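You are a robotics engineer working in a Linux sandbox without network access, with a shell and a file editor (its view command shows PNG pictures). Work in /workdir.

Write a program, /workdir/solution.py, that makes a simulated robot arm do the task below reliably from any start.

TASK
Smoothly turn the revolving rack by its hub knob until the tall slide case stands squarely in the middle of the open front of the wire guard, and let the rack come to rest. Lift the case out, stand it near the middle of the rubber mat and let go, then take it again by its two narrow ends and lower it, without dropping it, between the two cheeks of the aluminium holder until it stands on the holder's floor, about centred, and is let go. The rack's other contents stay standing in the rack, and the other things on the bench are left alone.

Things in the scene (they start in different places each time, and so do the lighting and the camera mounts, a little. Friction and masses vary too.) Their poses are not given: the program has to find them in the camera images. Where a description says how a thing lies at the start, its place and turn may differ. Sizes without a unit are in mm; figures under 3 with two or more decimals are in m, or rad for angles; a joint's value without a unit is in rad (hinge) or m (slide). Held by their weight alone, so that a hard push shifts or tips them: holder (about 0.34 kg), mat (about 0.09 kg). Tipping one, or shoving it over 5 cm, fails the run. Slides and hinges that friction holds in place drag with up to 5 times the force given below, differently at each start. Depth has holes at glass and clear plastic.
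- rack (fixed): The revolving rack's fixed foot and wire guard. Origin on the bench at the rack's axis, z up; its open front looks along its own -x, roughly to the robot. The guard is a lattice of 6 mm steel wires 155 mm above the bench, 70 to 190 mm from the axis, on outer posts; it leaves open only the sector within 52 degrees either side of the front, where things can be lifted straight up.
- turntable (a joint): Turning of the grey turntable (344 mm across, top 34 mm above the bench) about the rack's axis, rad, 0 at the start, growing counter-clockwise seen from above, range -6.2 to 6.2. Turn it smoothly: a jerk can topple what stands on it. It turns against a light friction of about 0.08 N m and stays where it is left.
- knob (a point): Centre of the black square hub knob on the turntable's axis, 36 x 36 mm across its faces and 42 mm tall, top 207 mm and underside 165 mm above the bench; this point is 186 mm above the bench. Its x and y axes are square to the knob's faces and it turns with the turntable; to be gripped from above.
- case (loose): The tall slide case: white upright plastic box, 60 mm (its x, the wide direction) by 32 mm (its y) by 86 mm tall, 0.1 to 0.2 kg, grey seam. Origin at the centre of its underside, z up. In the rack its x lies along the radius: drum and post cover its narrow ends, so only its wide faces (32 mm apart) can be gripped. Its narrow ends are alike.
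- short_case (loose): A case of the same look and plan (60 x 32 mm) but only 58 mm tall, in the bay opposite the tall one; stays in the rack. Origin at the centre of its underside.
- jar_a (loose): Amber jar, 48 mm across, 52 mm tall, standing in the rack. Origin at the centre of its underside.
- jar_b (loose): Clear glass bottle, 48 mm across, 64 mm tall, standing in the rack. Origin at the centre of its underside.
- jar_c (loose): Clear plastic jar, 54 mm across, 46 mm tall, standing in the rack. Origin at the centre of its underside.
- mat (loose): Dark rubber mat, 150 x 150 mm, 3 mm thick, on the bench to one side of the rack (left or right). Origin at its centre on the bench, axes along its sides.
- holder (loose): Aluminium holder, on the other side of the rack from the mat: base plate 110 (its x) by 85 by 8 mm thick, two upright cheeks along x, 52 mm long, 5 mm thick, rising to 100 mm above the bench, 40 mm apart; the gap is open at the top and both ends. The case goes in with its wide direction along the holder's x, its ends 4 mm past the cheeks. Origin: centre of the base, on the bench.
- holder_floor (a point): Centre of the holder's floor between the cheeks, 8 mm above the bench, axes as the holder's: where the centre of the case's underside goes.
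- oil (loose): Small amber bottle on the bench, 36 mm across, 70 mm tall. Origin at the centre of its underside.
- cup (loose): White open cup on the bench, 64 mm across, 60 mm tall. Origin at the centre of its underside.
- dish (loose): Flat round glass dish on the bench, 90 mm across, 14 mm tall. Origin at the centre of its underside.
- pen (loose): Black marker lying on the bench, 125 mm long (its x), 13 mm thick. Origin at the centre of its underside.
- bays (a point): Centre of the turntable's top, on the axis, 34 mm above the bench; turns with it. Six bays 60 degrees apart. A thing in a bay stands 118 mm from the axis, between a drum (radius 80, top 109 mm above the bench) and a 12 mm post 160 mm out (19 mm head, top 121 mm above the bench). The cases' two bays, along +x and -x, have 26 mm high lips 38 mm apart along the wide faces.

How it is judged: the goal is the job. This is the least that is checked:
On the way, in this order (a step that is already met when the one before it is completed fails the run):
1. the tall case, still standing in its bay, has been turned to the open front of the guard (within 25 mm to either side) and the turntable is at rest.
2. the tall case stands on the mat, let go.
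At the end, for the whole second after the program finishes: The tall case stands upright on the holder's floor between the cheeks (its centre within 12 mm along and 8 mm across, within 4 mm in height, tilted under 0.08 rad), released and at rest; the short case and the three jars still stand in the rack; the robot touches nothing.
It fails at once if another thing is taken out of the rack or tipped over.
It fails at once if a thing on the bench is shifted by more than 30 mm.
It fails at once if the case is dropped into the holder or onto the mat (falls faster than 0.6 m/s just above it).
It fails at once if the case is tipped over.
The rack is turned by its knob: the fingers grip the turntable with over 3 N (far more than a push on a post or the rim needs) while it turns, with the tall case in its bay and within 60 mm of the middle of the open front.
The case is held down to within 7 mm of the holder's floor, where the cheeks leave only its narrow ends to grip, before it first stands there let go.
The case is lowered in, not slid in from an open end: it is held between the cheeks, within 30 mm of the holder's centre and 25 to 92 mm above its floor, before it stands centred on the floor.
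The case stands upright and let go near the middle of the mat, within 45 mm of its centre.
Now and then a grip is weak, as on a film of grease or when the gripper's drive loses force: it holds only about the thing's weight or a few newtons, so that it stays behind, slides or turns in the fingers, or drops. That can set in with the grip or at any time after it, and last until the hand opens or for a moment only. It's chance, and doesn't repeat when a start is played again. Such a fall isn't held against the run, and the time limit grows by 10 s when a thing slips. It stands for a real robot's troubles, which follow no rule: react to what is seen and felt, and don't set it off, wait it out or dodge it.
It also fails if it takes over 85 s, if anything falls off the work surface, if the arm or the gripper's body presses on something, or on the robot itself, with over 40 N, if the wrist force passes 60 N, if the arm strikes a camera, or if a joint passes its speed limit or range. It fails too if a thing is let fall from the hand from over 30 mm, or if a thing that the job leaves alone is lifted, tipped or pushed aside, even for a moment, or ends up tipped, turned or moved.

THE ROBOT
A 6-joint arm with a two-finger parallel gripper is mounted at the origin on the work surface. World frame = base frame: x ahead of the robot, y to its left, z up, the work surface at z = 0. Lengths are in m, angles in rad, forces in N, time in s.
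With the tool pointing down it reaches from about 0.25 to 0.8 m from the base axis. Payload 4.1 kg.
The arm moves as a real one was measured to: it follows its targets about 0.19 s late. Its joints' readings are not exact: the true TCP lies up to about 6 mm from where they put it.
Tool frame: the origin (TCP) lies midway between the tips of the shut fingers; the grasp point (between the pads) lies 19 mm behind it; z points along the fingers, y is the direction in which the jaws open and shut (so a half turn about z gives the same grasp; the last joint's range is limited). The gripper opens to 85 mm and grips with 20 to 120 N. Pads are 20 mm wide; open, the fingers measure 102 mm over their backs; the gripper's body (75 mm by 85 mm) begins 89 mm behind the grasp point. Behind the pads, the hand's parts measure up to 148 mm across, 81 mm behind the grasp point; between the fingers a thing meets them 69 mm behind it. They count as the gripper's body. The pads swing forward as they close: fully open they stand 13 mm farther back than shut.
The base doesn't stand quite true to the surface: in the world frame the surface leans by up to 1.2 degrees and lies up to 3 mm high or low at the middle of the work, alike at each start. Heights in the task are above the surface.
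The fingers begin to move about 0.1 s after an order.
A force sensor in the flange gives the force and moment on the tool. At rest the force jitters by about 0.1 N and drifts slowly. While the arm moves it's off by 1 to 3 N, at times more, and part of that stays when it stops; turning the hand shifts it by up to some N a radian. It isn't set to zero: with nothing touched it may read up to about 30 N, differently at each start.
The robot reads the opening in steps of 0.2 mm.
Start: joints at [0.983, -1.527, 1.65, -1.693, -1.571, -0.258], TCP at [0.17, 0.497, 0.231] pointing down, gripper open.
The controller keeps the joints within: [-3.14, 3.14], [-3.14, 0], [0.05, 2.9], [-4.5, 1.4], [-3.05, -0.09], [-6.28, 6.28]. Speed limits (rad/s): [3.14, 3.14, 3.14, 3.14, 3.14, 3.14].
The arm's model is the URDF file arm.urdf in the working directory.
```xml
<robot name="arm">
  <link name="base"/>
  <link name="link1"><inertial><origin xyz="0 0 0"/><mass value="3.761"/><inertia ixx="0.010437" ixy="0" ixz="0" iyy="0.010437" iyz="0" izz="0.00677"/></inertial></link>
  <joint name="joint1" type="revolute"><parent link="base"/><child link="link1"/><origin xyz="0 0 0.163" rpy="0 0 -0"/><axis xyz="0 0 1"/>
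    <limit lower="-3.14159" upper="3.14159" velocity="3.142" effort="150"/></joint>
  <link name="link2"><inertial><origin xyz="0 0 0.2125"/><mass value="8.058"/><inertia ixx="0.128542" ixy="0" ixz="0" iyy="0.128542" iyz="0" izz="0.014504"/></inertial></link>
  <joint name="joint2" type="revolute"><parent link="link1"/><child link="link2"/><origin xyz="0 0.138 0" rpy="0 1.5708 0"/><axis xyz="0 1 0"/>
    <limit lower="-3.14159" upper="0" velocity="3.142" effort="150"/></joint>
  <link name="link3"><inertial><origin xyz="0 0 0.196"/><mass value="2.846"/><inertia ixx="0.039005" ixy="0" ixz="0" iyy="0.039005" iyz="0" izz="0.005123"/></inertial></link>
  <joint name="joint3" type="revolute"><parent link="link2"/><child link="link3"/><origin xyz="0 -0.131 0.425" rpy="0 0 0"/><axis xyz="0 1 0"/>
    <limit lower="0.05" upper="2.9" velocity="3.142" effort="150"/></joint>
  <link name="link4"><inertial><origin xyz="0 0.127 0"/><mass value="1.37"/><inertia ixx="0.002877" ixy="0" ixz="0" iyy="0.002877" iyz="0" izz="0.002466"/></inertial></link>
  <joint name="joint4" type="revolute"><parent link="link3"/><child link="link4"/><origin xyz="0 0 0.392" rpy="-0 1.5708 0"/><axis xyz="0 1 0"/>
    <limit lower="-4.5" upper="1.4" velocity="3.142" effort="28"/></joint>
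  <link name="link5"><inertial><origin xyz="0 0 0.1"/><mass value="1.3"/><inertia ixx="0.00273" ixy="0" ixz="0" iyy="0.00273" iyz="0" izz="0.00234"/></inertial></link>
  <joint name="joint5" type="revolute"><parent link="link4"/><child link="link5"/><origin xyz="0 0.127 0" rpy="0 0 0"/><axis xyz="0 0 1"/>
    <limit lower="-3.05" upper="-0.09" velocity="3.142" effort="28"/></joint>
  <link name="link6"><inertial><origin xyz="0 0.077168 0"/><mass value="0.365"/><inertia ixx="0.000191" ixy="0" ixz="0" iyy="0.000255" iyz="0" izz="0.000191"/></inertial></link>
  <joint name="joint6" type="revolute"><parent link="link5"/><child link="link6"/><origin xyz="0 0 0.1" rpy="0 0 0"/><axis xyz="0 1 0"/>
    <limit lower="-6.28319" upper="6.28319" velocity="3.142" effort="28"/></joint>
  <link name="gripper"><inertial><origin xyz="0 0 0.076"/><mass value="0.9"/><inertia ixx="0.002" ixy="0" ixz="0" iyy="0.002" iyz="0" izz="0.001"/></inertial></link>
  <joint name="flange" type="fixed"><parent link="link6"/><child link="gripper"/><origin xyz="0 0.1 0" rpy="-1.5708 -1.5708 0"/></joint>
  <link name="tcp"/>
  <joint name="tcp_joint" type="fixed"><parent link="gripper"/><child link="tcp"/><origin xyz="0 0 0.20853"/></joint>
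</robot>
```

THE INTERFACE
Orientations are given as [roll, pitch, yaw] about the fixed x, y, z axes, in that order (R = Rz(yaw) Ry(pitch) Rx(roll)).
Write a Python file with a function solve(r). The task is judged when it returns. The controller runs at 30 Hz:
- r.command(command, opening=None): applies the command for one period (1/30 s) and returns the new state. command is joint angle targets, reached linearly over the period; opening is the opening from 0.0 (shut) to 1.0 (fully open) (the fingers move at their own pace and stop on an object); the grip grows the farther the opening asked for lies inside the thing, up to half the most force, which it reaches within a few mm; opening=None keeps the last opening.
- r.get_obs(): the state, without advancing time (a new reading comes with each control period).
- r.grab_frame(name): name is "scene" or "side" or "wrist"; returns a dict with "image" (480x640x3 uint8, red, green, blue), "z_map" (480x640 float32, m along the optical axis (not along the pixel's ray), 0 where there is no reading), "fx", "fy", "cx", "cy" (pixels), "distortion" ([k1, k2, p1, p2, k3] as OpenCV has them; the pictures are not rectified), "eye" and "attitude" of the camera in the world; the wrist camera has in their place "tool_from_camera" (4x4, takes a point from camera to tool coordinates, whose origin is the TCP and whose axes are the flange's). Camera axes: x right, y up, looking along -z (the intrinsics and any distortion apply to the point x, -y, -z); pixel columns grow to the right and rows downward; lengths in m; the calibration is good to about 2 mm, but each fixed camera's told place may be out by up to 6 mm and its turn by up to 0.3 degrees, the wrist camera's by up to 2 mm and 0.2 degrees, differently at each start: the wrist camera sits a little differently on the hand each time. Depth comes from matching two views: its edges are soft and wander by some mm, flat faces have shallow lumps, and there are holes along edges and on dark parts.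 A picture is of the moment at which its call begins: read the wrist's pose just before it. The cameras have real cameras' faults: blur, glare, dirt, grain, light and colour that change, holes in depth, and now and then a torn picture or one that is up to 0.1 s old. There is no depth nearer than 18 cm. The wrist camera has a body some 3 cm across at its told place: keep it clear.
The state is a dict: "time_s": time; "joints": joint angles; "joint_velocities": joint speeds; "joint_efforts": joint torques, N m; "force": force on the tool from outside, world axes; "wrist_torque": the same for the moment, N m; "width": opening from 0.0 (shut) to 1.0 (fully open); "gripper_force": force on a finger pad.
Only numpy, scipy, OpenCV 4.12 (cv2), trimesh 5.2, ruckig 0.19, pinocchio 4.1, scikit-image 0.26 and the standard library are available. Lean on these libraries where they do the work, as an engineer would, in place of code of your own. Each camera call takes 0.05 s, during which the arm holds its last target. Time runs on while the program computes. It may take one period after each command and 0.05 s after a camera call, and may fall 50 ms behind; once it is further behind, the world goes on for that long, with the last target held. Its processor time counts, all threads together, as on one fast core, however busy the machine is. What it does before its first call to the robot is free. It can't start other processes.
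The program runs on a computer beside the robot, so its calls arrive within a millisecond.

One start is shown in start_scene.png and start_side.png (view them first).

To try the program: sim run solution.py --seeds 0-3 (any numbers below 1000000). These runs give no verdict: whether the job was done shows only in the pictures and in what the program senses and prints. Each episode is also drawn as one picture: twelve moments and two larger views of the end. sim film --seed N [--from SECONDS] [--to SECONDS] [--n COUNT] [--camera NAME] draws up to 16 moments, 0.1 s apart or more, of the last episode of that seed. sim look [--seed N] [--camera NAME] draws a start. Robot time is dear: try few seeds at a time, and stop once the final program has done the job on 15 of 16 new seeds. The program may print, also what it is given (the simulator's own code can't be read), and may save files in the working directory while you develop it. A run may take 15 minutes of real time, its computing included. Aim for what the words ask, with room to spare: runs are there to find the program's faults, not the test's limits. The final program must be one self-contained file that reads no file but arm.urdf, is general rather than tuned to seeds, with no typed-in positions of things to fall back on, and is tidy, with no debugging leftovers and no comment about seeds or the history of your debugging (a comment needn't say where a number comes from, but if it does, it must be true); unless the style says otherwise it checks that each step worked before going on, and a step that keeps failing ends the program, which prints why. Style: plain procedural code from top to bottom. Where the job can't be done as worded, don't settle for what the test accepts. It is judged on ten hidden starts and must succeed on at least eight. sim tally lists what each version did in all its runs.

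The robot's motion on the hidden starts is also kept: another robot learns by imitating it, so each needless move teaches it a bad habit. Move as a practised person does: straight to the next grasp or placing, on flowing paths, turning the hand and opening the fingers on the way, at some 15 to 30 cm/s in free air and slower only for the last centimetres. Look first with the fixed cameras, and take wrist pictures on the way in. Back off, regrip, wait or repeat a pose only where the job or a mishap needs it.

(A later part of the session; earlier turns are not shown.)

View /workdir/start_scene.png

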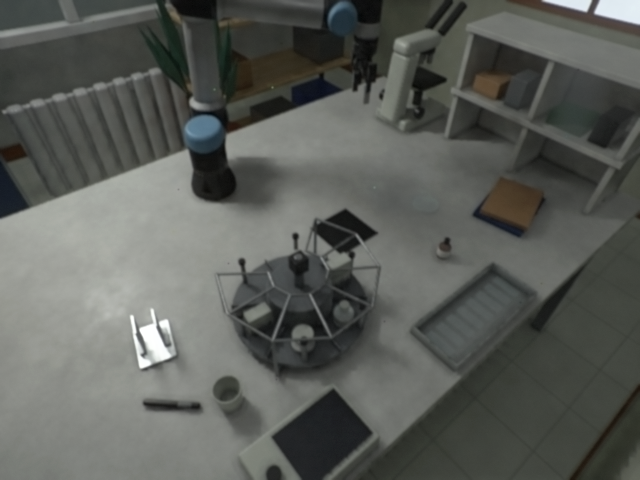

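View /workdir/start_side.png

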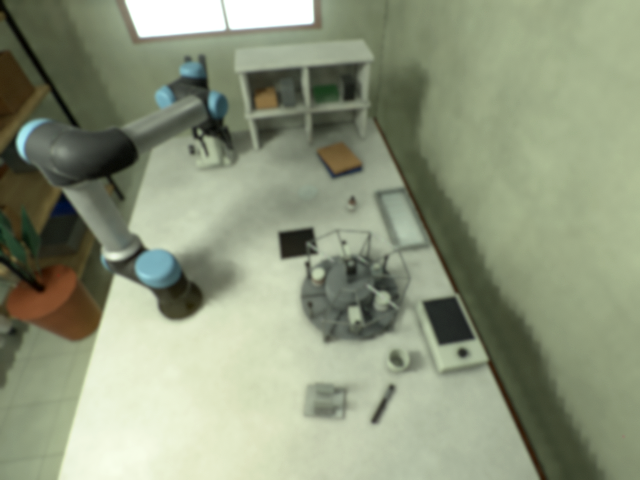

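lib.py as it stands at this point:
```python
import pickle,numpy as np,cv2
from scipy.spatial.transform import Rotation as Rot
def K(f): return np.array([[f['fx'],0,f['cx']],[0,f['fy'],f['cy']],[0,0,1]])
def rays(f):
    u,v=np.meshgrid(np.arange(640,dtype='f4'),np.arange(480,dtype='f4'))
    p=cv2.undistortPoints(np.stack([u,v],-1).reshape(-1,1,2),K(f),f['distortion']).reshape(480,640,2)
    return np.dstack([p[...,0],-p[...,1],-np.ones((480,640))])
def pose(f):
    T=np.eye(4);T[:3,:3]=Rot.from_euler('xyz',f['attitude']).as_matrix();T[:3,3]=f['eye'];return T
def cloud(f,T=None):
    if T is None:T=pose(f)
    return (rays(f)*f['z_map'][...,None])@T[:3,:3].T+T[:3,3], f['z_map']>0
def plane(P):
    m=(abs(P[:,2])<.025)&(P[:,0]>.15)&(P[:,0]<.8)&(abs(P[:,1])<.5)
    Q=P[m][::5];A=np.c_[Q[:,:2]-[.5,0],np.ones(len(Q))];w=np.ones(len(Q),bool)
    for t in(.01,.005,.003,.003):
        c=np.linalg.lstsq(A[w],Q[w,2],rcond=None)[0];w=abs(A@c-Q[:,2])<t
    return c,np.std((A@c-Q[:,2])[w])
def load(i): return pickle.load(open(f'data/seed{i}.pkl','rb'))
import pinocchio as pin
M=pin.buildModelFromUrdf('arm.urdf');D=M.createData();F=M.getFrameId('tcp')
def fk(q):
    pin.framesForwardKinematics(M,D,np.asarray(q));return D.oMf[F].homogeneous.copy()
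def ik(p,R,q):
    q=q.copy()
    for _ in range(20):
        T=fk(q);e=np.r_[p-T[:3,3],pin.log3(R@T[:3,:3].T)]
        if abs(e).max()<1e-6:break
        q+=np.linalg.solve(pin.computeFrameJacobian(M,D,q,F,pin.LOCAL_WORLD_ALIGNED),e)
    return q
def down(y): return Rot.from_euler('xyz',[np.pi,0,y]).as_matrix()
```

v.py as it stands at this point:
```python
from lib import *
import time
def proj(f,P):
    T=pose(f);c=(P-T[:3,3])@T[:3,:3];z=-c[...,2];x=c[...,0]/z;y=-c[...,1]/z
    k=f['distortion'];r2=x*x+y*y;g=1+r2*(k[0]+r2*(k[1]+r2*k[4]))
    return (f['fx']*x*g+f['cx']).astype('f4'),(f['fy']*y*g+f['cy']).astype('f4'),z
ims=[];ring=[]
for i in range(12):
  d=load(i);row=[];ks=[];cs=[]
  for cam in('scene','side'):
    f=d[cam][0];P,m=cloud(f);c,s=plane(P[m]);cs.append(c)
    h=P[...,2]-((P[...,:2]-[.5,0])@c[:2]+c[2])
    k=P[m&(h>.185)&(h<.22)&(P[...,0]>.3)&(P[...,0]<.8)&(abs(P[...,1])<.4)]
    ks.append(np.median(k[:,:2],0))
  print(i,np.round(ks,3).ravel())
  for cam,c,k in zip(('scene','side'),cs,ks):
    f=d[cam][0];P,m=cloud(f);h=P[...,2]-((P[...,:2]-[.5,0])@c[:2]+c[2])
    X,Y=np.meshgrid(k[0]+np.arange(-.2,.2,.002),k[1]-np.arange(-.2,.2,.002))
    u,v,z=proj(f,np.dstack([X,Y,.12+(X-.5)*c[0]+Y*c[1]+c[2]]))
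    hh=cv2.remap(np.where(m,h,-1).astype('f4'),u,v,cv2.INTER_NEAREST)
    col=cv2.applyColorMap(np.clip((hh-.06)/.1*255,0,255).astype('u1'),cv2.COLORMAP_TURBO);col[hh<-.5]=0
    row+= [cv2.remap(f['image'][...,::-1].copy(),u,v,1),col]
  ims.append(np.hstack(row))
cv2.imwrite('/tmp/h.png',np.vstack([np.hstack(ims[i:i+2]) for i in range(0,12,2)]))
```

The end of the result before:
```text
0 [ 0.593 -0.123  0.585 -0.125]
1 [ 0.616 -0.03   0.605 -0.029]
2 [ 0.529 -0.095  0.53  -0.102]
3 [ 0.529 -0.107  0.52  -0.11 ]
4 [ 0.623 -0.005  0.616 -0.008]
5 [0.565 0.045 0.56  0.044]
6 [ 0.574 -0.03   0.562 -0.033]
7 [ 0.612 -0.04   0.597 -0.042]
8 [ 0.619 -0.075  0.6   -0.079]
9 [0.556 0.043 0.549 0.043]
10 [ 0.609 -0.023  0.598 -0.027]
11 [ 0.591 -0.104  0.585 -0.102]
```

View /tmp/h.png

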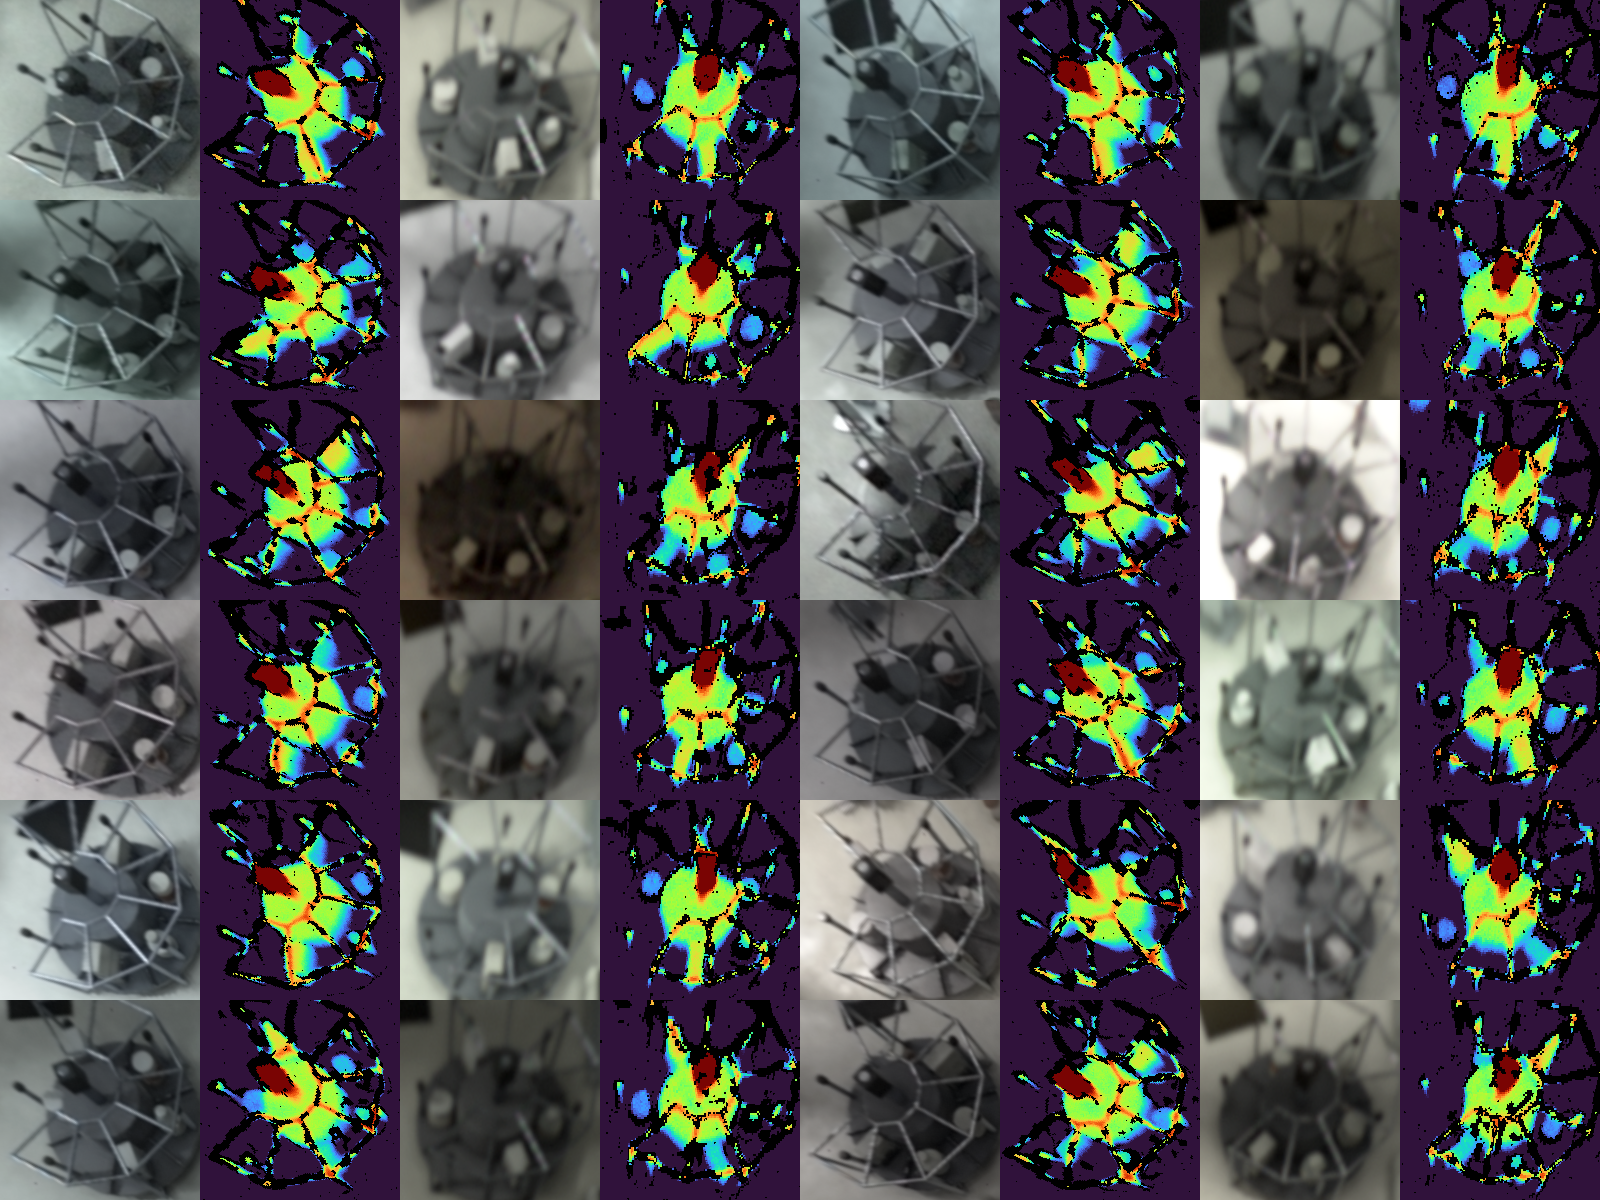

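```bash
cd /workdir; cat > p_head.py <<'E'
"""Turn the rack, take out the tall slide case, regrip it on the mat and stand it in the holder.

Places are kept in a levelled frame: the world frame turned so that the bench is horizontal.
A hand pose is [x, y, z, yaw, tilt about x, tilt about y] in that frame, with the fingers down.
Yaw is the heading of the tool's x axis, which is the side the wrist camera sits on.
Paths are sums of overlapping smooth strokes, so corners are rounded and corrections blend in.
"""
from types import SimpleNamespace

import cv2
import numpy as np
import pinocchio as pin
from scipy import ndimage
from scipy.optimize import least_squares
from scipy.spatial.transform import Rotation

cv2.setNumThreads(1)

# The things, in m; heights are above the bench.
KNOB_TOP, KNOB_WIDTH = 0.207, 0.036
GUARD_HEIGHT, GUARD_RADIUS, GUARD_HALF_GAP = 0.155, 0.190, np.radians(52)
TURNTABLE_TOP, DRUM_TOP, POST_TOP, BAY_RADIUS = 0.034, 0.109, 0.121, 0.118
CASE_WIDE, CASE_THIN, CASE_TALL, SHORT_CASE_TALL = 0.060, 0.032, 0.086, 0.058
MAT_TOP = 0.003
HOLDER_FLOOR, CHEEK_TOP, CHEEK_LENGTH, CHEEK_OFFSET = 0.008, 0.100, 0.052, 0.0225

# The robot and its pace.
PERIOD = 1 / 30
LAG = 0.19
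FULL_OPENING = 0.085
WRIST_LIMIT = 6.2
SPEED, TURN_RATE, RACK_RATE, TOUCH_SPEED = 0.27, 1.8, 0.9, 0.015
KNOB_GRIP_HEIGHT = 0.171
GRIP_HEIGHT = 0.042                   # TCP above the underside of the held case
CARRY_HEIGHT = GUARD_HEIGHT + 0.025   # underside of the carried case
TRIES = 3

MODEL = pin.buildModelFromUrdf("arm.urdf")
DATA = MODEL.createData()
TCP = MODEL.getFrameId("tcp")
PIXEL_RAYS = {}


class Failure(Exception):
    """A step could not be done; the message says why."""


# ---------------------------------------------------------------- geometry

def wrap(angle, period=2 * np.pi):
    return (angle + period / 2) % period - period / 2


def heading(angle):
    return np.array([np.cos(angle), np.sin(angle)])


def bearing(vector):
    return np.arctan2(vector[1], vector[0])


def local(points, centre, yaw):
    """Coordinates of points along and across the heading yaw, from centre."""
    offset = points[..., :2] - centre
    return offset @ heading(yaw), offset @ heading(yaw + np.pi / 2)


def near(points, centre, radius, low, high):
    """The points within radius of a vertical line and between two heights."""
    points = points[(points[:, 2] > low) & (points[:, 2] < high)]
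    return points[np.linalg.norm(points[:, :2] - centre, axis=1) < radius]


def fit_bench(points):
    """Coefficients (a, b, c) of the bench plane z = a x + b y + c."""
    points = points[abs(points[:, 2]) < 0.04]
    points = points[::len(points) // 4000 + 1]
    if len(points) < 200:
        return None
    rows = np.c_[points[:, :2], np.ones(len(points))]
    plane = np.array([0, 0, np.percentile(points[:, 2], 30)])
    for band in (0.015, 0.008, 0.004, 0.0025, 0.002):
        flat = abs(rows @ plane - points[:, 2]) < band
        plane = np.linalg.lstsq(rows[flat], points[flat, 2], rcond=None)[0]
    return plane


def levelling(slope):
    """The rotation that makes a plane of this slope horizontal."""
    return pin.exp3(np.array([-slope[1], slope[0], 0.0]))


def pixel_rays(name, frame):
    """Camera-frame points at unit depth for every second pixel."""
    if name not in PIXEL_RAYS:
        matrix = np.array([[frame["fx"], 0, frame["cx"]], [0, frame["fy"], frame["cy"]], [0, 0, 1]])
        pixels = np.dstack(np.meshgrid(np.arange(0, 640, 2.0), np.arange(0, 480, 2.0)))
        xy = cv2.undistortPoints(pixels.reshape(-1, 1, 2), matrix, frame["distortion"]).reshape(240, 320, 2)
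        PIXEL_RAYS[name] = np.dstack([xy[..., 0], -xy[..., 1], -np.ones((240, 320))])
    return PIXEL_RAYS[name]


def depth_points(name, frame, turn, eye):
    depth = frame["z_map"][::2, ::2]
    seen = depth > 0
    return (pixel_rays(name, frame)[seen] * depth[seen][:, None]) @ turn.T + eye


def project(frame, turn, eye, points):
    """Pixel columns, rows and depths of points."""
    x, y, z = np.moveaxis((points - eye) @ turn, -1, 0)
    x, y, z = -x / z, y / z, -z
    k1, k2, _, _, k3 = frame["distortion"]
    r2 = x * x + y * y
    gain = 1 + r2 * (k1 + r2 * (k2 + r2 * k3))
    return frame["fx"] * x * gain + frame["cx"], frame["fy"] * y * gain + frame["cy"], z


def sample(picture, columns, rows):
    return cv2.remap(picture, columns.astype("f4"), rows.astype("f4"), cv2.INTER_NEAREST)


# ---------------------------------------------------------------- fixed cameras

def within_reach(points):
    radius = np.linalg.norm(points[..., :2], axis=-1)
    return (radius > 0.25) & (radius < 0.8) & (points[..., 0] > 0.2) & (abs(points[..., 1]) < 0.55)


def fixed_views(r):
    """The levelling rotation, and both fixed cameras' views with heights taken from the bench."""
    views = []
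    for name in ("scene", "side"):
        frame = r.grab_frame(name)
        turn = Rotation.from_euler("xyz", frame["attitude"]).as_matrix()
        points = depth_points(name, frame, turn, frame["eye"])
        points = points[within_reach(points)]
        plane = fit_bench(points)
        if plane is None:
            raise Failure(f"the {name} camera does not see the bench")
        own, lift = levelling(plane), np.array([0, 0, plane[2]])
        views.append(SimpleNamespace(frame=frame, plane=plane, turn=own @ turn,
                                     eye=own @ (frame["eye"] - lift), points=(points - lift) @ own.T))
    return levelling(np.mean([view.plane for view in views], axis=0)), views


def height_seen(view, points):
    """Height of the surface the camera sees in the direction of each point; NaN in depth holes."""
    columns, rows, depth = project(view.frame, view.turn, view.eye, points)
    measured = sample(view.frame["z_map"], columns, rows)
    height = view.eye[2] + (points[..., 2] - view.eye[2]) * measured / depth
    return np.where(measured > 0, height, np.nan)


def densest(points, radius):
    """The middle of the thickest cluster of points, seen from above."""
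    xy = points[::len(points) // 400 + 1, :2]
    close = np.linalg.norm(xy[:, None] - xy, axis=2) < radius
    return xy[close[close.sum(axis=1).argmax()]].mean(axis=0)


def survey_axis(views):
    """The rack's axis, from the knob. Each camera sees mostly the knob's near side."""
    found = []
    for view in views:
        points = view.points[abs(view.points[:, 2] - KNOB_TOP + 0.005) < 0.017]
        if len(points) >= 5:
            centre = densest(points, KNOB_WIDTH)
            found.append(centre + KNOB_WIDTH / 3 * heading(bearing(centre - view.eye[:2])))
    if not found or np.ptp(found, axis=0).max() > 0.04:
        return None
    return np.mean(found, axis=0)


def survey_bay(views, axis):
    """Bearing of the tall case from the axis: where its top is seen, with the short one's opposite."""
    angles = np.radians(np.arange(0, 360, 3))
    along, across = np.meshgrid(BAY_RADIUS + np.linspace(-0.02, 0.025, 8), np.linspace(-0.014, 0.014, 7))
    spots = np.exp(1j * angles)[:, None] * (along + 1j * across).ravel() + complex(*axis)
    score = np.zeros(len(angles))
    for view in views:
        for tall, weight, shift in ((CASE_TALL, 1.0, 0), (SHORT_CASE_TALL, 0.5, len(angles) // 2)):
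            top = TURNTABLE_TOP + tall
            seen = height_seen(view, np.dstack([spots.real, spots.imag, np.full(spots.shape, top)]))
            score += weight * np.roll((abs(seen - top) < 0.014).mean(axis=1), shift)
    return angles[score.argmax()]


def survey_mat(views, axis):
    """Centre of the mat: a dark patch of the right size at bench height."""
    cell = 0.005
    x, y = np.meshgrid(np.arange(0.1, 0.9, cell), np.arange(-0.65, 0.65, cell))
    grid = np.dstack([x, y, np.full(x.shape, MAT_TOP)])
    dark, open_bench = np.zeros(x.shape), np.zeros(x.shape)
    for view in views:
        columns, rows, _ = project(view.frame, view.turn, view.eye, grid)
        grey = sample(cv2.cvtColor(view.frame["image"], cv2.COLOR_RGB2GRAY), columns, rows)
        flat = abs(height_seen(view, grid)) < 0.008
        bench = cv2.medianBlur(np.where(flat, grey, np.median(grey[flat])).astype("u1"), 71)
        dark += flat & (grey < 0.6 * bench)
        open_bench += flat
    mask = (dark > 0.5 * open_bench) & (np.linalg.norm(grid[..., :2] - axis, axis=2) > GUARD_RADIUS)
    mask = ndimage.binary_opening(ndimage.binary_closing(mask, np.ones((3, 3))), np.ones((5, 5)))
    labels, count = ndimage.label(mask & within_reach(grid))
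    best, least = None, 0.05
    for label in range(1, count + 1):
        centre, size, _ = cv2.minAreaRect(grid[labels == label][:, :2].astype("f4"))
        misfit = abs(np.array(size) - 0.15).sum()
        if misfit < least:
            best, least = np.array(centre), misfit
    return best


def match_cheeks(points, centre, yaws):
    """The place and yaw, among yaws, that put the most points on the holder's two cheeks."""
    cell, best = 0.002, (-1.0,)
    bins = np.arange(-0.07, 0.0701, cell)
    middles = bins[:-1] + cell / 2
    template = np.exp(-0.5 * ((abs(np.arange(-18, 19) * cell) - CHEEK_OFFSET) / 0.003) ** 2)
    for yaw in yaws:
        along, across = local(points, centre, yaw)
        score = np.convolve(np.histogram(across, bins)[0], template, "same")
        if score.max() > best[0]:
            best = score.max(), yaw, middles[score.argmax()], along, across
    _, yaw, side, along, across = best
    along = along[abs(abs(across - side) - CHEEK_OFFSET) < 0.005]
    return centre + np.median(along) * heading(yaw) + side * heading(yaw + np.pi / 2), yaw


def survey_holder(views, axis, mat):
    """Rough place and yaw of the holder: the cheeks' tops, across the rack from the mat."""
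    points = np.vstack([view.points for view in views])
    points = points[(points[:, 2] > 0.04) & (points[:, 2] < CHEEK_TOP + 0.01)]
    _, side = local(points, axis, bearing(axis))
    points = points[(side * local(mat, axis, bearing(axis))[1] < 0)
                    & (np.linalg.norm(points[:, :2] - axis, axis=1) > GUARD_RADIUS + 0.03)]
    tops = points[points[:, 2] > 0.075]
    if len(tops) < 8:
        return None
    centre = densest(tops, 0.045)
    return match_cheeks(near(points, centre, 0.06, 0.04, 1), centre, np.radians(np.arange(-90, 90, 3)))


def survey(r):
    """Rough places of everything, before the arm moves."""
    for _ in range(TRIES):
        level, views = fixed_views(r)
        axis = survey_axis(views)
        mat = None if axis is None else survey_mat(views, axis)
        holder = None if mat is None else survey_holder(views, axis, mat)
        if holder is not None:
            return level, SimpleNamespace(axis=axis, bay=survey_bay(views, axis), mat=mat,
                                          holder=holder[0], holder_yaw=holder[1])
    raise Failure("the fixed cameras do not show the " + ("rack" if axis is None else "mat" if mat is None else "holder"))

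E
cat > t1.py <<'E'
import pickle,time,sys
exec(open('p_head.py').read())
class R:
    def __init__(s,d,k): s.d=d;s.k=k
    def grab_frame(s,n): return s.d[n][s.k]
ims=[]
for i in range(12):
  d=pickle.load(open(f'data/seed{i}.pkl','rb'))
  for k in range(3):
    t=time.time();L,w=survey(R(d,k));t=time.time()-t
    print(i,w.axis.round(3),round(np.degrees(w.bay)),w.mat.round(3),w.holder.round(3),round(np.degrees(w.holder_yaw)),round(t,3), np.linalg.norm(w.mat-w.axis).round(3),np.linalg.norm(w.holder-w.axis).round(3))
  _,V=fixed_views(R(d,0));v=V[0];im=cv2.resize(v.frame['image'][...,::-1],None,fx=2,fy=2)
  def dot(p,z,c):
    u,r_,_=project(v.frame,v.turn,v.eye,np.r_[p,z]);cv2.circle(im,(int(2*u),int(2*r_)),3,c,-1)
  dot(w.mat,0,(0,255,0));dot(w.axis,.207,(0,0,255));dot(w.axis+.118*heading(w.bay),.12,(255,0,0))
  for a in(-1,1):
    for b in(-1,1):dot(w.holder+a*.055*heading(w.holder_yaw)+b*.0425*heading(w.holder_yaw+np.pi/2),.008,(0,0,255))
  ims.append(im[340:780,180:830])
cv2.imwrite('/tmp/h.png',np.vstack([np.hstack(ims[i:i+3]) for i in range(0,12,3)]))
E
OMP_NUM_THREADS=1 python t1.py
```

View /tmp/h.png

```text
0 [ 0.584 -0.108] 279 [ 0.416 -0.414] [0.428 0.21 ] 30 0.979 0.349 0.354
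0 [ 0.584 -0.108] 279 [ 0.417 -0.415] [0.432 0.21 ] 21 0.077 0.349 0.352
0 [ 0.584 -0.108] 276 [ 0.416 -0.414] [0.431 0.211] 27 0.074 0.349 0.355
1 [ 0.609 -0.012] 273 [0.445 0.239] [ 0.453 -0.344] 0 0.077 0.3 0.366
1 [ 0.607 -0.012] 273 [0.445 0.241] [ 0.456 -0.343] 3 0.078 0.3 0.364
1 [ 0.608 -0.014] 276 [0.445 0.238] [ 0.456 -0.345] 3 0.076 0.3 0.364
2 [ 0.526 -0.084] 225 [0.354 0.251] [ 0.387 -0.388] 0 0.082 0.377 0.334
2 [ 0.528 -0.085] 225 [0.353 0.253] [ 0.386 -0.388] 6 0.072 0.38 0.335
2 [ 0.527 -0.085] 225 [0.353 0.25 ] [ 0.386 -0.387] 0 0.076 0.378 0.333
3 [ 0.52  -0.096] 60 [0.371 0.205] [ 0.354 -0.381] 18 0.052 0.336 0.33
3 [ 0.521 -0.095] 60 [0.371 0.206] [ 0.355 -0.382] 15 0.052 0.336 0.332
3 [ 0.521 -0.094] 60 [0.368 0.206] [ 0.355 -0.381] 9 0.05 0.337 0.331
4 [0.618 0.008] 48 [ 0.465 -0.311] [0.44  0.332] -12 0.073 0.354 0.37
4 [0.613 0.003] 48 [ 0.465 -0.312] [0.441 0.331] 6 0.073 0.348 0.37
4 [0.615 0.008] 48 [ 0.465 -0.312] [0.441 0.333] 3 0.071 0.353 0.368
5 [0.559 0.059] 42 [ 0.36 -0.29] [0.402 0.309] -27 0.058 0.402 0.295
5 [0.559 0.059] 39 [ 0.36 -0.29] [0.407 0.304] -24 0.058 0.402 0.288
5 [0.559 0.058] 42 [ 0.36 -0.29] [0.401 0.308] -39 0.064 0.401 0.296
6 [ 0.566 -0.017] 255 [0.404 0.287] [ 0.396 -0.318] -12 0.06 0.345 0.346
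6 [ 0.565 -0.017] 255 [0.406 0.288] [ 0.393 -0.319] -18 0.058 0.344 0.347
6 [ 0.564 -0.016] 255 [0.405 0.288] [ 0.393 -0.318] -15 0.058 0.343 0.347
7 [ 0.603 -0.026] 291 [ 0.451 -0.387] [0.429 0.232] -27 0.058 0.392 0.31
7 [ 0.602 -0.027] 291 [ 0.45  -0.387] [0.433 0.233] -30 0.069 0.391 0.31
7 [ 0.602 -0.027] 291 [ 0.45  -0.387] [0.43  0.235] -33 0.07 0.391 0.313
8 [ 0.607 -0.064] 264 [0.403 0.18 ] [ 0.444 -0.418] 27 0.062 0.318 0.39
8 [ 0.607 -0.063] 264 [0.406 0.176] [ 0.445 -0.419] 27 0.055 0.312 0.391
8 [ 0.607 -0.062] 267 [0.408 0.183] [ 0.441 -0.42 ] 24 0.056 0.316 0.394
9 [0.547 0.061] 135 [ 0.348 -0.261] [0.365 0.382] 15 0.057 0.379 0.369
9 [0.55  0.057] 135 [ 0.347 -0.262] [0.364 0.383] 30 0.058 0.378 0.376
9 [0.551 0.058] 132 [ 0.349 -0.261] [0.366 0.382] 24 0.073 0.377 0.374
10 [ 0.601 -0.01 ] 114 [0.385 0.303] [ 0.39  -0.317] -15 0.056 0.38 0.373
10 [ 0.598 -0.01 ] 111 [0.387 0.304] [ 0.389 -0.317] -18 0.054 0.378 0.372
10 [ 0.599 -0.01 ] 111 [0.386 0.302] [ 0.393 -0.318] -18 0.056 0.378 0.37
11 [ 0.585 -0.088] 42 [0.438 0.2  ] [ 0.439 -0.422] -24 0.06 0.323 0.364
11 [ 0.587 -0.09 ] 42 [0.439 0.204] [ 0.437 -0.422] -21 0.051 0.329 0.364
11 [ 0.585 -0.089] 39 [0.438 0.202] [ 0.44  -0.422] -24 0.053 0.326 0.363
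```

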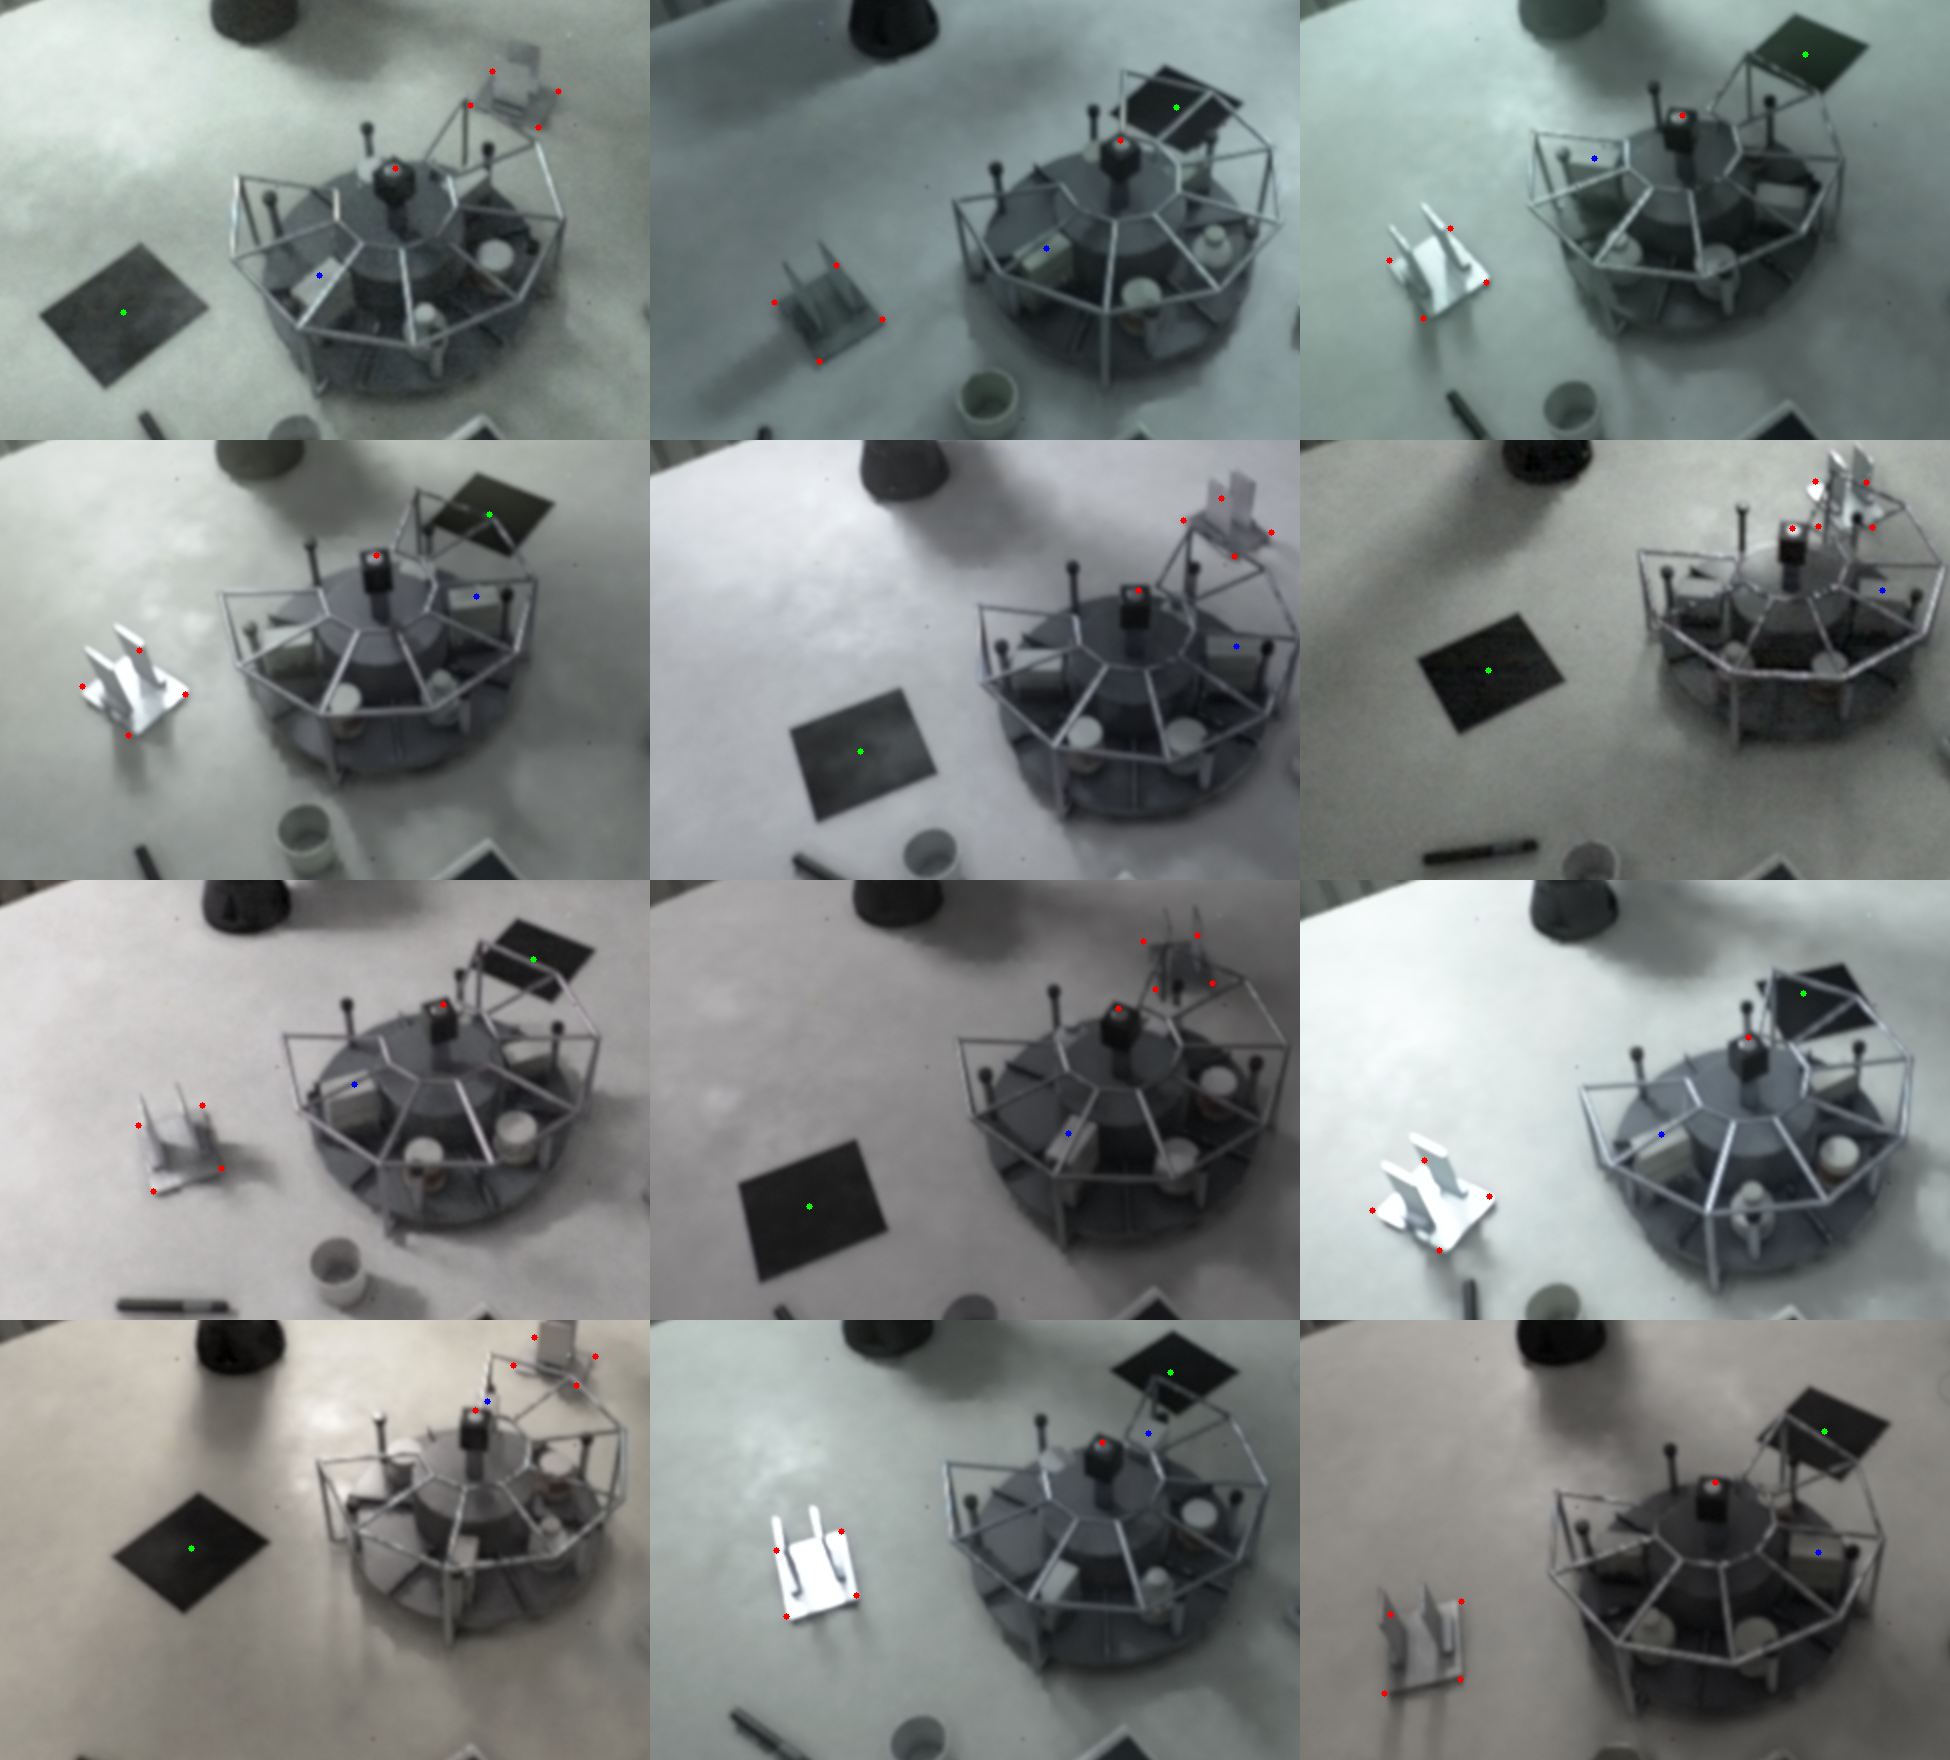

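```bash
cd /workdir; cat > p_wrist.py <<'E'

# ---------------------------------------------------------------- wrist camera

def wrist_view(arm):
    """A wrist picture, levelled on the bench it shows.

    The joint readings are not exact, so each view also tells where the bench seems to be to the
    arm at this place (floor) and what tilt stands the hand square on it. None if no bench is seen.
    """
    hand = hand_frame(arm.level, arm.r.get_obs()["joints"])
    frame = arm.r.grab_frame("wrist")
    frame["z_map"] = frame["z_map"] * arm.depth_scale
    camera, tcp = hand @ frame["tool_from_camera"], hand[:3, 3]
    points = depth_points("wrist", frame, camera[:3, :3], camera[:3, 3])
    plane = fit_bench(points[::5])
    if plane is None:
        return None
    square = levelling(plane)
    floor = plane @ [tcp[0], tcp[1], 1]
    shift = tcp - [0, 0, floor] - square @ tcp
    return SimpleNamespace(frame=frame, points=points @ square.T + shift, turn=square @ camera[:3, :3],
                           eye=square @ camera[:3, 3] + shift, floor=floor, tilt=np.array([plane[1], -plane[0]]))


def fit_top(points, length, width, slack):
    """Centre and yaw of a rectangular top of known size, or None if the points don't make one."""
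    if len(points) < 40:
        return None
    cell, corner = 0.002, points[:, :2].min(axis=0)
    cells = ((points[:, :2] - corner) / cell).astype(int)
    mask = np.zeros(cells.max(axis=0) + 1, bool)
    mask[tuple(cells.T)] = True
    labels = ndimage.label(ndimage.binary_dilation(mask))[0][tuple(cells.T)]
    xy = points[labels == np.bincount(labels).argmax(), :2]
    centre, size, degrees = cv2.minAreaRect((xy * 1000).astype("f4"))
    if abs(max(size) / 1000 - length) > slack or abs(min(size) / 1000 - width) > slack:
        return None
    return np.array(centre) / 1000, np.radians(degrees + (90 if size[1] > size[0] else 0))


def see_knob(view, guess):
    """Centre, yaw and apparent height of the knob's top."""
    points = near(view.points, guess, 0.06, KNOB_TOP - 0.012, KNOB_TOP + 0.012)
    if len(points) < 40:
        return None
    top = np.median(points[:, 2])
    found = fit_top(points[abs(points[:, 2] - top) < 0.003], KNOB_WIDTH, KNOB_WIDTH, 0.004)
    return None if found is None else (*found, top)


def see_front(view, axis):
    """Bearing of the middle of the guard's open front, from its seven radial wires."""
    angles = np.radians(np.arange(0, 360, 0.5))
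    spots = np.exp(1j * angles)[:, None] * np.linspace(0.085, 0.165, 17) + complex(*axis)
    seen = height_seen(view, np.dstack([spots.real, spots.imag, np.full(spots.shape, GUARD_HEIGHT)]))
    wire = (abs(seen - GUARD_HEIGHT) < 0.012).mean(axis=1) - (seen < GUARD_HEIGHT - 0.02).mean(axis=1)
    wire = ndimage.gaussian_filter1d(wire, 1.5, mode="wrap")
    spokes = np.linspace(GUARD_HALF_GAP, 2 * np.pi - GUARD_HALF_GAP, 7)
    score = sum(np.roll(wire, -round(spoke / angles[1])) for spoke in spokes)
    score[abs(wrap(angles - bearing(-axis))) > np.pi / 3] = -1
    return angles[score.argmax()] if score.max() > 0.6 else None


def see_bay(view, axis, knob_yaw):
    """Bearing of the tall case, which faces one of the knob's four sides."""
    top = near(view.points, axis, 0.147, TURNTABLE_TOP + CASE_TALL - 0.006, TURNTABLE_TOP + CASE_TALL + 0.006)
    angles = knob_yaw + np.arange(4) * np.pi / 2
    counts = []
    for angle in angles:
        along, across = local(top, axis, angle)
        counts.append(((along > 0.09) & (abs(across) < 0.018)).sum())
    return angles[np.argmax(counts)] if max(counts) > 60 else None


def see_case_in_bay(view, axis):
    """Centre and yaw of the tall case in the open front. The drum and the post are cut away."""
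    top = near(view.points, axis, 0.149, TURNTABLE_TOP + CASE_TALL - 0.004, TURNTABLE_TOP + CASE_TALL + 0.005)
    found = fit_top(top[np.linalg.norm(top[:, :2] - axis, axis=1) > 0.082], CASE_WIDE, CASE_THIN, 0.008)
    if found is None:
        return None
    outward = bearing(found[0] - axis)
    return axis + BAY_RADIUS * heading(outward), outward + wrap(found[1] - outward, np.pi)


def see_holder(view, centre, yaw, spread):
    """Centre and yaw of the holder from the tops of its cheeks, given a guess good to +-spread rad."""
    points = near(view.points, centre, 0.065, CHEEK_TOP - 0.004, CHEEK_TOP + 0.005)
    if len(points) < 40:
        return None
    rough, yaw = match_cheeks(points, centre, yaw + np.arange(-spread, spread, 0.04))
    along, across = local(points, rough, yaw)
    on_cheek = abs(abs(across) - CHEEK_OFFSET) < 0.005
    along, across = along[on_cheek], across[on_cheek]
    first, last = np.percentile(along, [2, 98])
    if min((across > 0).sum(), (across < 0).sum()) < 15 or abs(last - first - CHEEK_LENGTH) > 0.012:
        return None
    middle = (first + last) / 2
    sides = np.c_[along - middle, across > 0, across < 0]
    slope, left, right = np.linalg.lstsq(sides, across, rcond=None)[0]
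    if abs(left - right - 2 * CHEEK_OFFSET) > 0.003:
        return None
    return rough + middle * heading(yaw) + (left + right) / 2 * heading(yaw + np.pi / 2), yaw + slope

E
cat > p_motion.py <<'E'

# ---------------------------------------------------------------- motion

def hand_frame(level, joints):
    """The tool's 4x4 pose in the levelled frame."""
    pin.framesForwardKinematics(MODEL, DATA, np.asarray(joints))
    frame = DATA.oMf[TCP].homogeneous.copy()
    frame[:3] = level @ frame[:3]
    return frame


def joints_for(level, pose, joints):
    """Inverse kinematics by Newton steps from the nearby joints."""
    cos, sin = heading(pose[3])
    turn = level.T @ pin.exp3(np.array([pose[4], pose[5], 0.0])) @ [[cos, sin, 0], [sin, -cos, 0], [0, 0, -1]]
    place = level.T @ pose[:3]
    for _ in range(4):
        pin.framesForwardKinematics(MODEL, DATA, joints)
        tool = DATA.oMf[TCP]
        error = np.r_[place - tool.translation, pin.log3(turn @ tool.rotation.T)]
        jacobian = pin.computeFrameJacobian(MODEL, DATA, joints, TCP, pin.LOCAL_WORLD_ALIGNED)
        joints = joints + np.linalg.solve(jacobian, error)
    return joints


def start_arm(r, level):
    obs = r.get_obs()
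    frame = hand_frame(level, obs["joints"])
    pose = np.r_[frame[:3, 3], bearing(frame[:, 0]), frame[1, 2], -frame[0, 2]]
    return SimpleNamespace(r=r, level=level, obs=obs, joints=np.array(obs["joints"]), origin=pose, target=pose,
                           strokes=[], clock=0.0, opening=FULL_OPENING, depth_scale=1.0,
                           floor=0.0, tilt=np.zeros(2))


def progress(elapsed, duration, ramp):
    """Share of a stroke done: the speed rises and falls along half cosines and is level between."""
    def risen(time):
        time = max(time, 0.0)
        return time - ramp / 2 if time > ramp else time / 2 - ramp / (2 * np.pi) * np.sin(np.pi * time / ramp)
    return (risen(elapsed) - risen(elapsed - duration + ramp)) / (duration - ramp)


def goal(arm):
    """The pose at which the strokes under way will end."""
    return arm.origin + sum(stroke[3] for stroke in arm.strokes)


def actual(arm):
    """The measured x, y, height above the bench and yaw of the hand."""
    frame = hand_frame(arm.level, arm.obs["joints"])
    yaw = arm.target[3] + wrap(bearing(frame[:, 0]) - arm.target[3])
    return np.r_[frame[:2, 3], frame[2, 3] - arm.floor, yaw]


def move(arm, xy=None, height=None, yaw=None, duration=None, delay=0.0, ramp=0.55):
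    """Add a stroke that takes the goal to the given values, and return when it will be over."""
    change = np.zeros(6)
    end = goal(arm)
    if xy is not None:
        change[:2] = xy - end[:2]
    if height is not None:
        change[2] = height + arm.floor - end[2]
    if yaw is not None:
        change[3] = yaw - end[3]
    change[4:] = arm.tilt - end[4:]
    if duration is None:
        cruise = max(np.linalg.norm(change[:3]) / SPEED, abs(change[3]) / TURN_RATE)
        duration = cruise + ramp if cruise > ramp else max(2 * np.sqrt(cruise * ramp), 0.25)
    arm.strokes.append((arm.clock + delay, duration, min(ramp, duration / 2), change))
    return arm.clock + delay + duration


def step(arm):
    """Command one period. Time lost to a picture is made up over the next few."""
    now = arm.r.get_obs()["time_s"]
    arm.late = min(arm.late + now - arm.obs["time_s"], 0.1)
    catch_up = min(arm.late, PERIOD / 2)
    arm.late -= catch_up
    arm.clock += PERIOD + catch_up
    arm.origin = arm.origin + sum(s[3] for s in arm.strokes if arm.clock >= s[0] + s[1])
    arm.strokes = [s for s in arm.strokes if arm.clock < s[0] + s[1]]
    arm.target = arm.origin + sum(change * progress(arm.clock - start, duration, ramp)
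                                  for start, duration, ramp, change in arm.strokes)
    arm.joints = joints_for(arm.level, arm.target, arm.joints)
    arm.obs = arm.r.command(arm.joints, arm.opening / FULL_OPENING)


def run(arm, until):
    while arm.clock < until:
        step(arm)


def gap(arm):
    return arm.obs["width"] * FULL_OPENING

E
sed -i 's/strokes=\[\], clock=0.0,/strokes=[], clock=0.0, late=0.0,/' p_motion.py
cat > t2.py <<'E'
import pickle,time,sys
for p in('head','wrist','motion'):exec(open(f'p_{p}.py').read())
class R:
    def __init__(s,d): s.d=d
    def grab_frame(s,n): return dict(s.f) if n=='wrist' else s.d[n][0]
    def get_obs(s): return s.o
for i in range(4):
  d=pickle.load(open(f'data/w{i}.pkl','rb'));r=R(d);t=time.time();L,w=survey(r);print(i,w,time.time()-t)
  r.o=d['shots'][0][0];arm=start_arm(r,L)
  for j,(r.o,r.f) in enumerate(d['shots']):
    t=time.time();v=wrist_view(arm);t1=time.time()-t
    if j in(2,3,4):
      k=see_knob(v,w.axis);print(j,k,np.degrees(see_front(v,k[0])),np.degrees(see_bay(v,k[0],k[1]) or 0),v.floor.round(4),round(t1,3),round(time.time()-t,3))
      if j==2:
        p=near(v.points,k[0],.16,.15,.163);p=p[np.linalg.norm(p[:,:2]-k[0],axis=1)>.09];a=np.degrees(np.arctan2(*(p[:,:2]-k[0]).T[::-1]))%360
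        h=np.histogram(a,np.arange(361))[0];l,n=ndimage.label(h>6);print('  spokes',np.round(ndimage.center_of_mass(h,l,range(1,n+1)),1).ravel()+.5)
        arm.depth_scale=KNOB_TOP/k[2]
    if j in(0,1,6,7): print(j,see_holder(v,w.holder,w.holder_yaw,.6),round(time.time()-t,3))
E
OMP_NUM_THREADS=1 python t2.py
```

```text
0 namespace(axis=array([ 0.58442315, -0.10831248]), bay=np.float64(4.869468613064179), mat=array([ 0.41571999, -0.41396004]), holder=array([0.42788286, 0.20973282]), holder_yaw=np.float64(0.6283185307179586)) 0.37229228019714355
0 None 0.054
1 (array([0.43340978, 0.21472487]), np.float64(0.4678632302013076)) 0.155
AttributeError: 'NoneType' object has no attribute 'degrees'

The above exception was the direct cause of the following exception:

Traceback (most recent call last):
  File "/workdir/t2.py", line 13, in <module>
    k=see_knob(v,w.axis);print(j,k,np.degrees(see_front(v,k[0])),np.degrees(see_bay(v,k[0],k[1]) or 0),v.floor.round(4),round(t1,3),round(time.time()-t,3))
                                   ~~~~~~~~~~^^^^^^^^^^^^^^^^^^^
TypeError: loop of ufunc does not support argument 0 of type NoneType which has no callable degrees method
```

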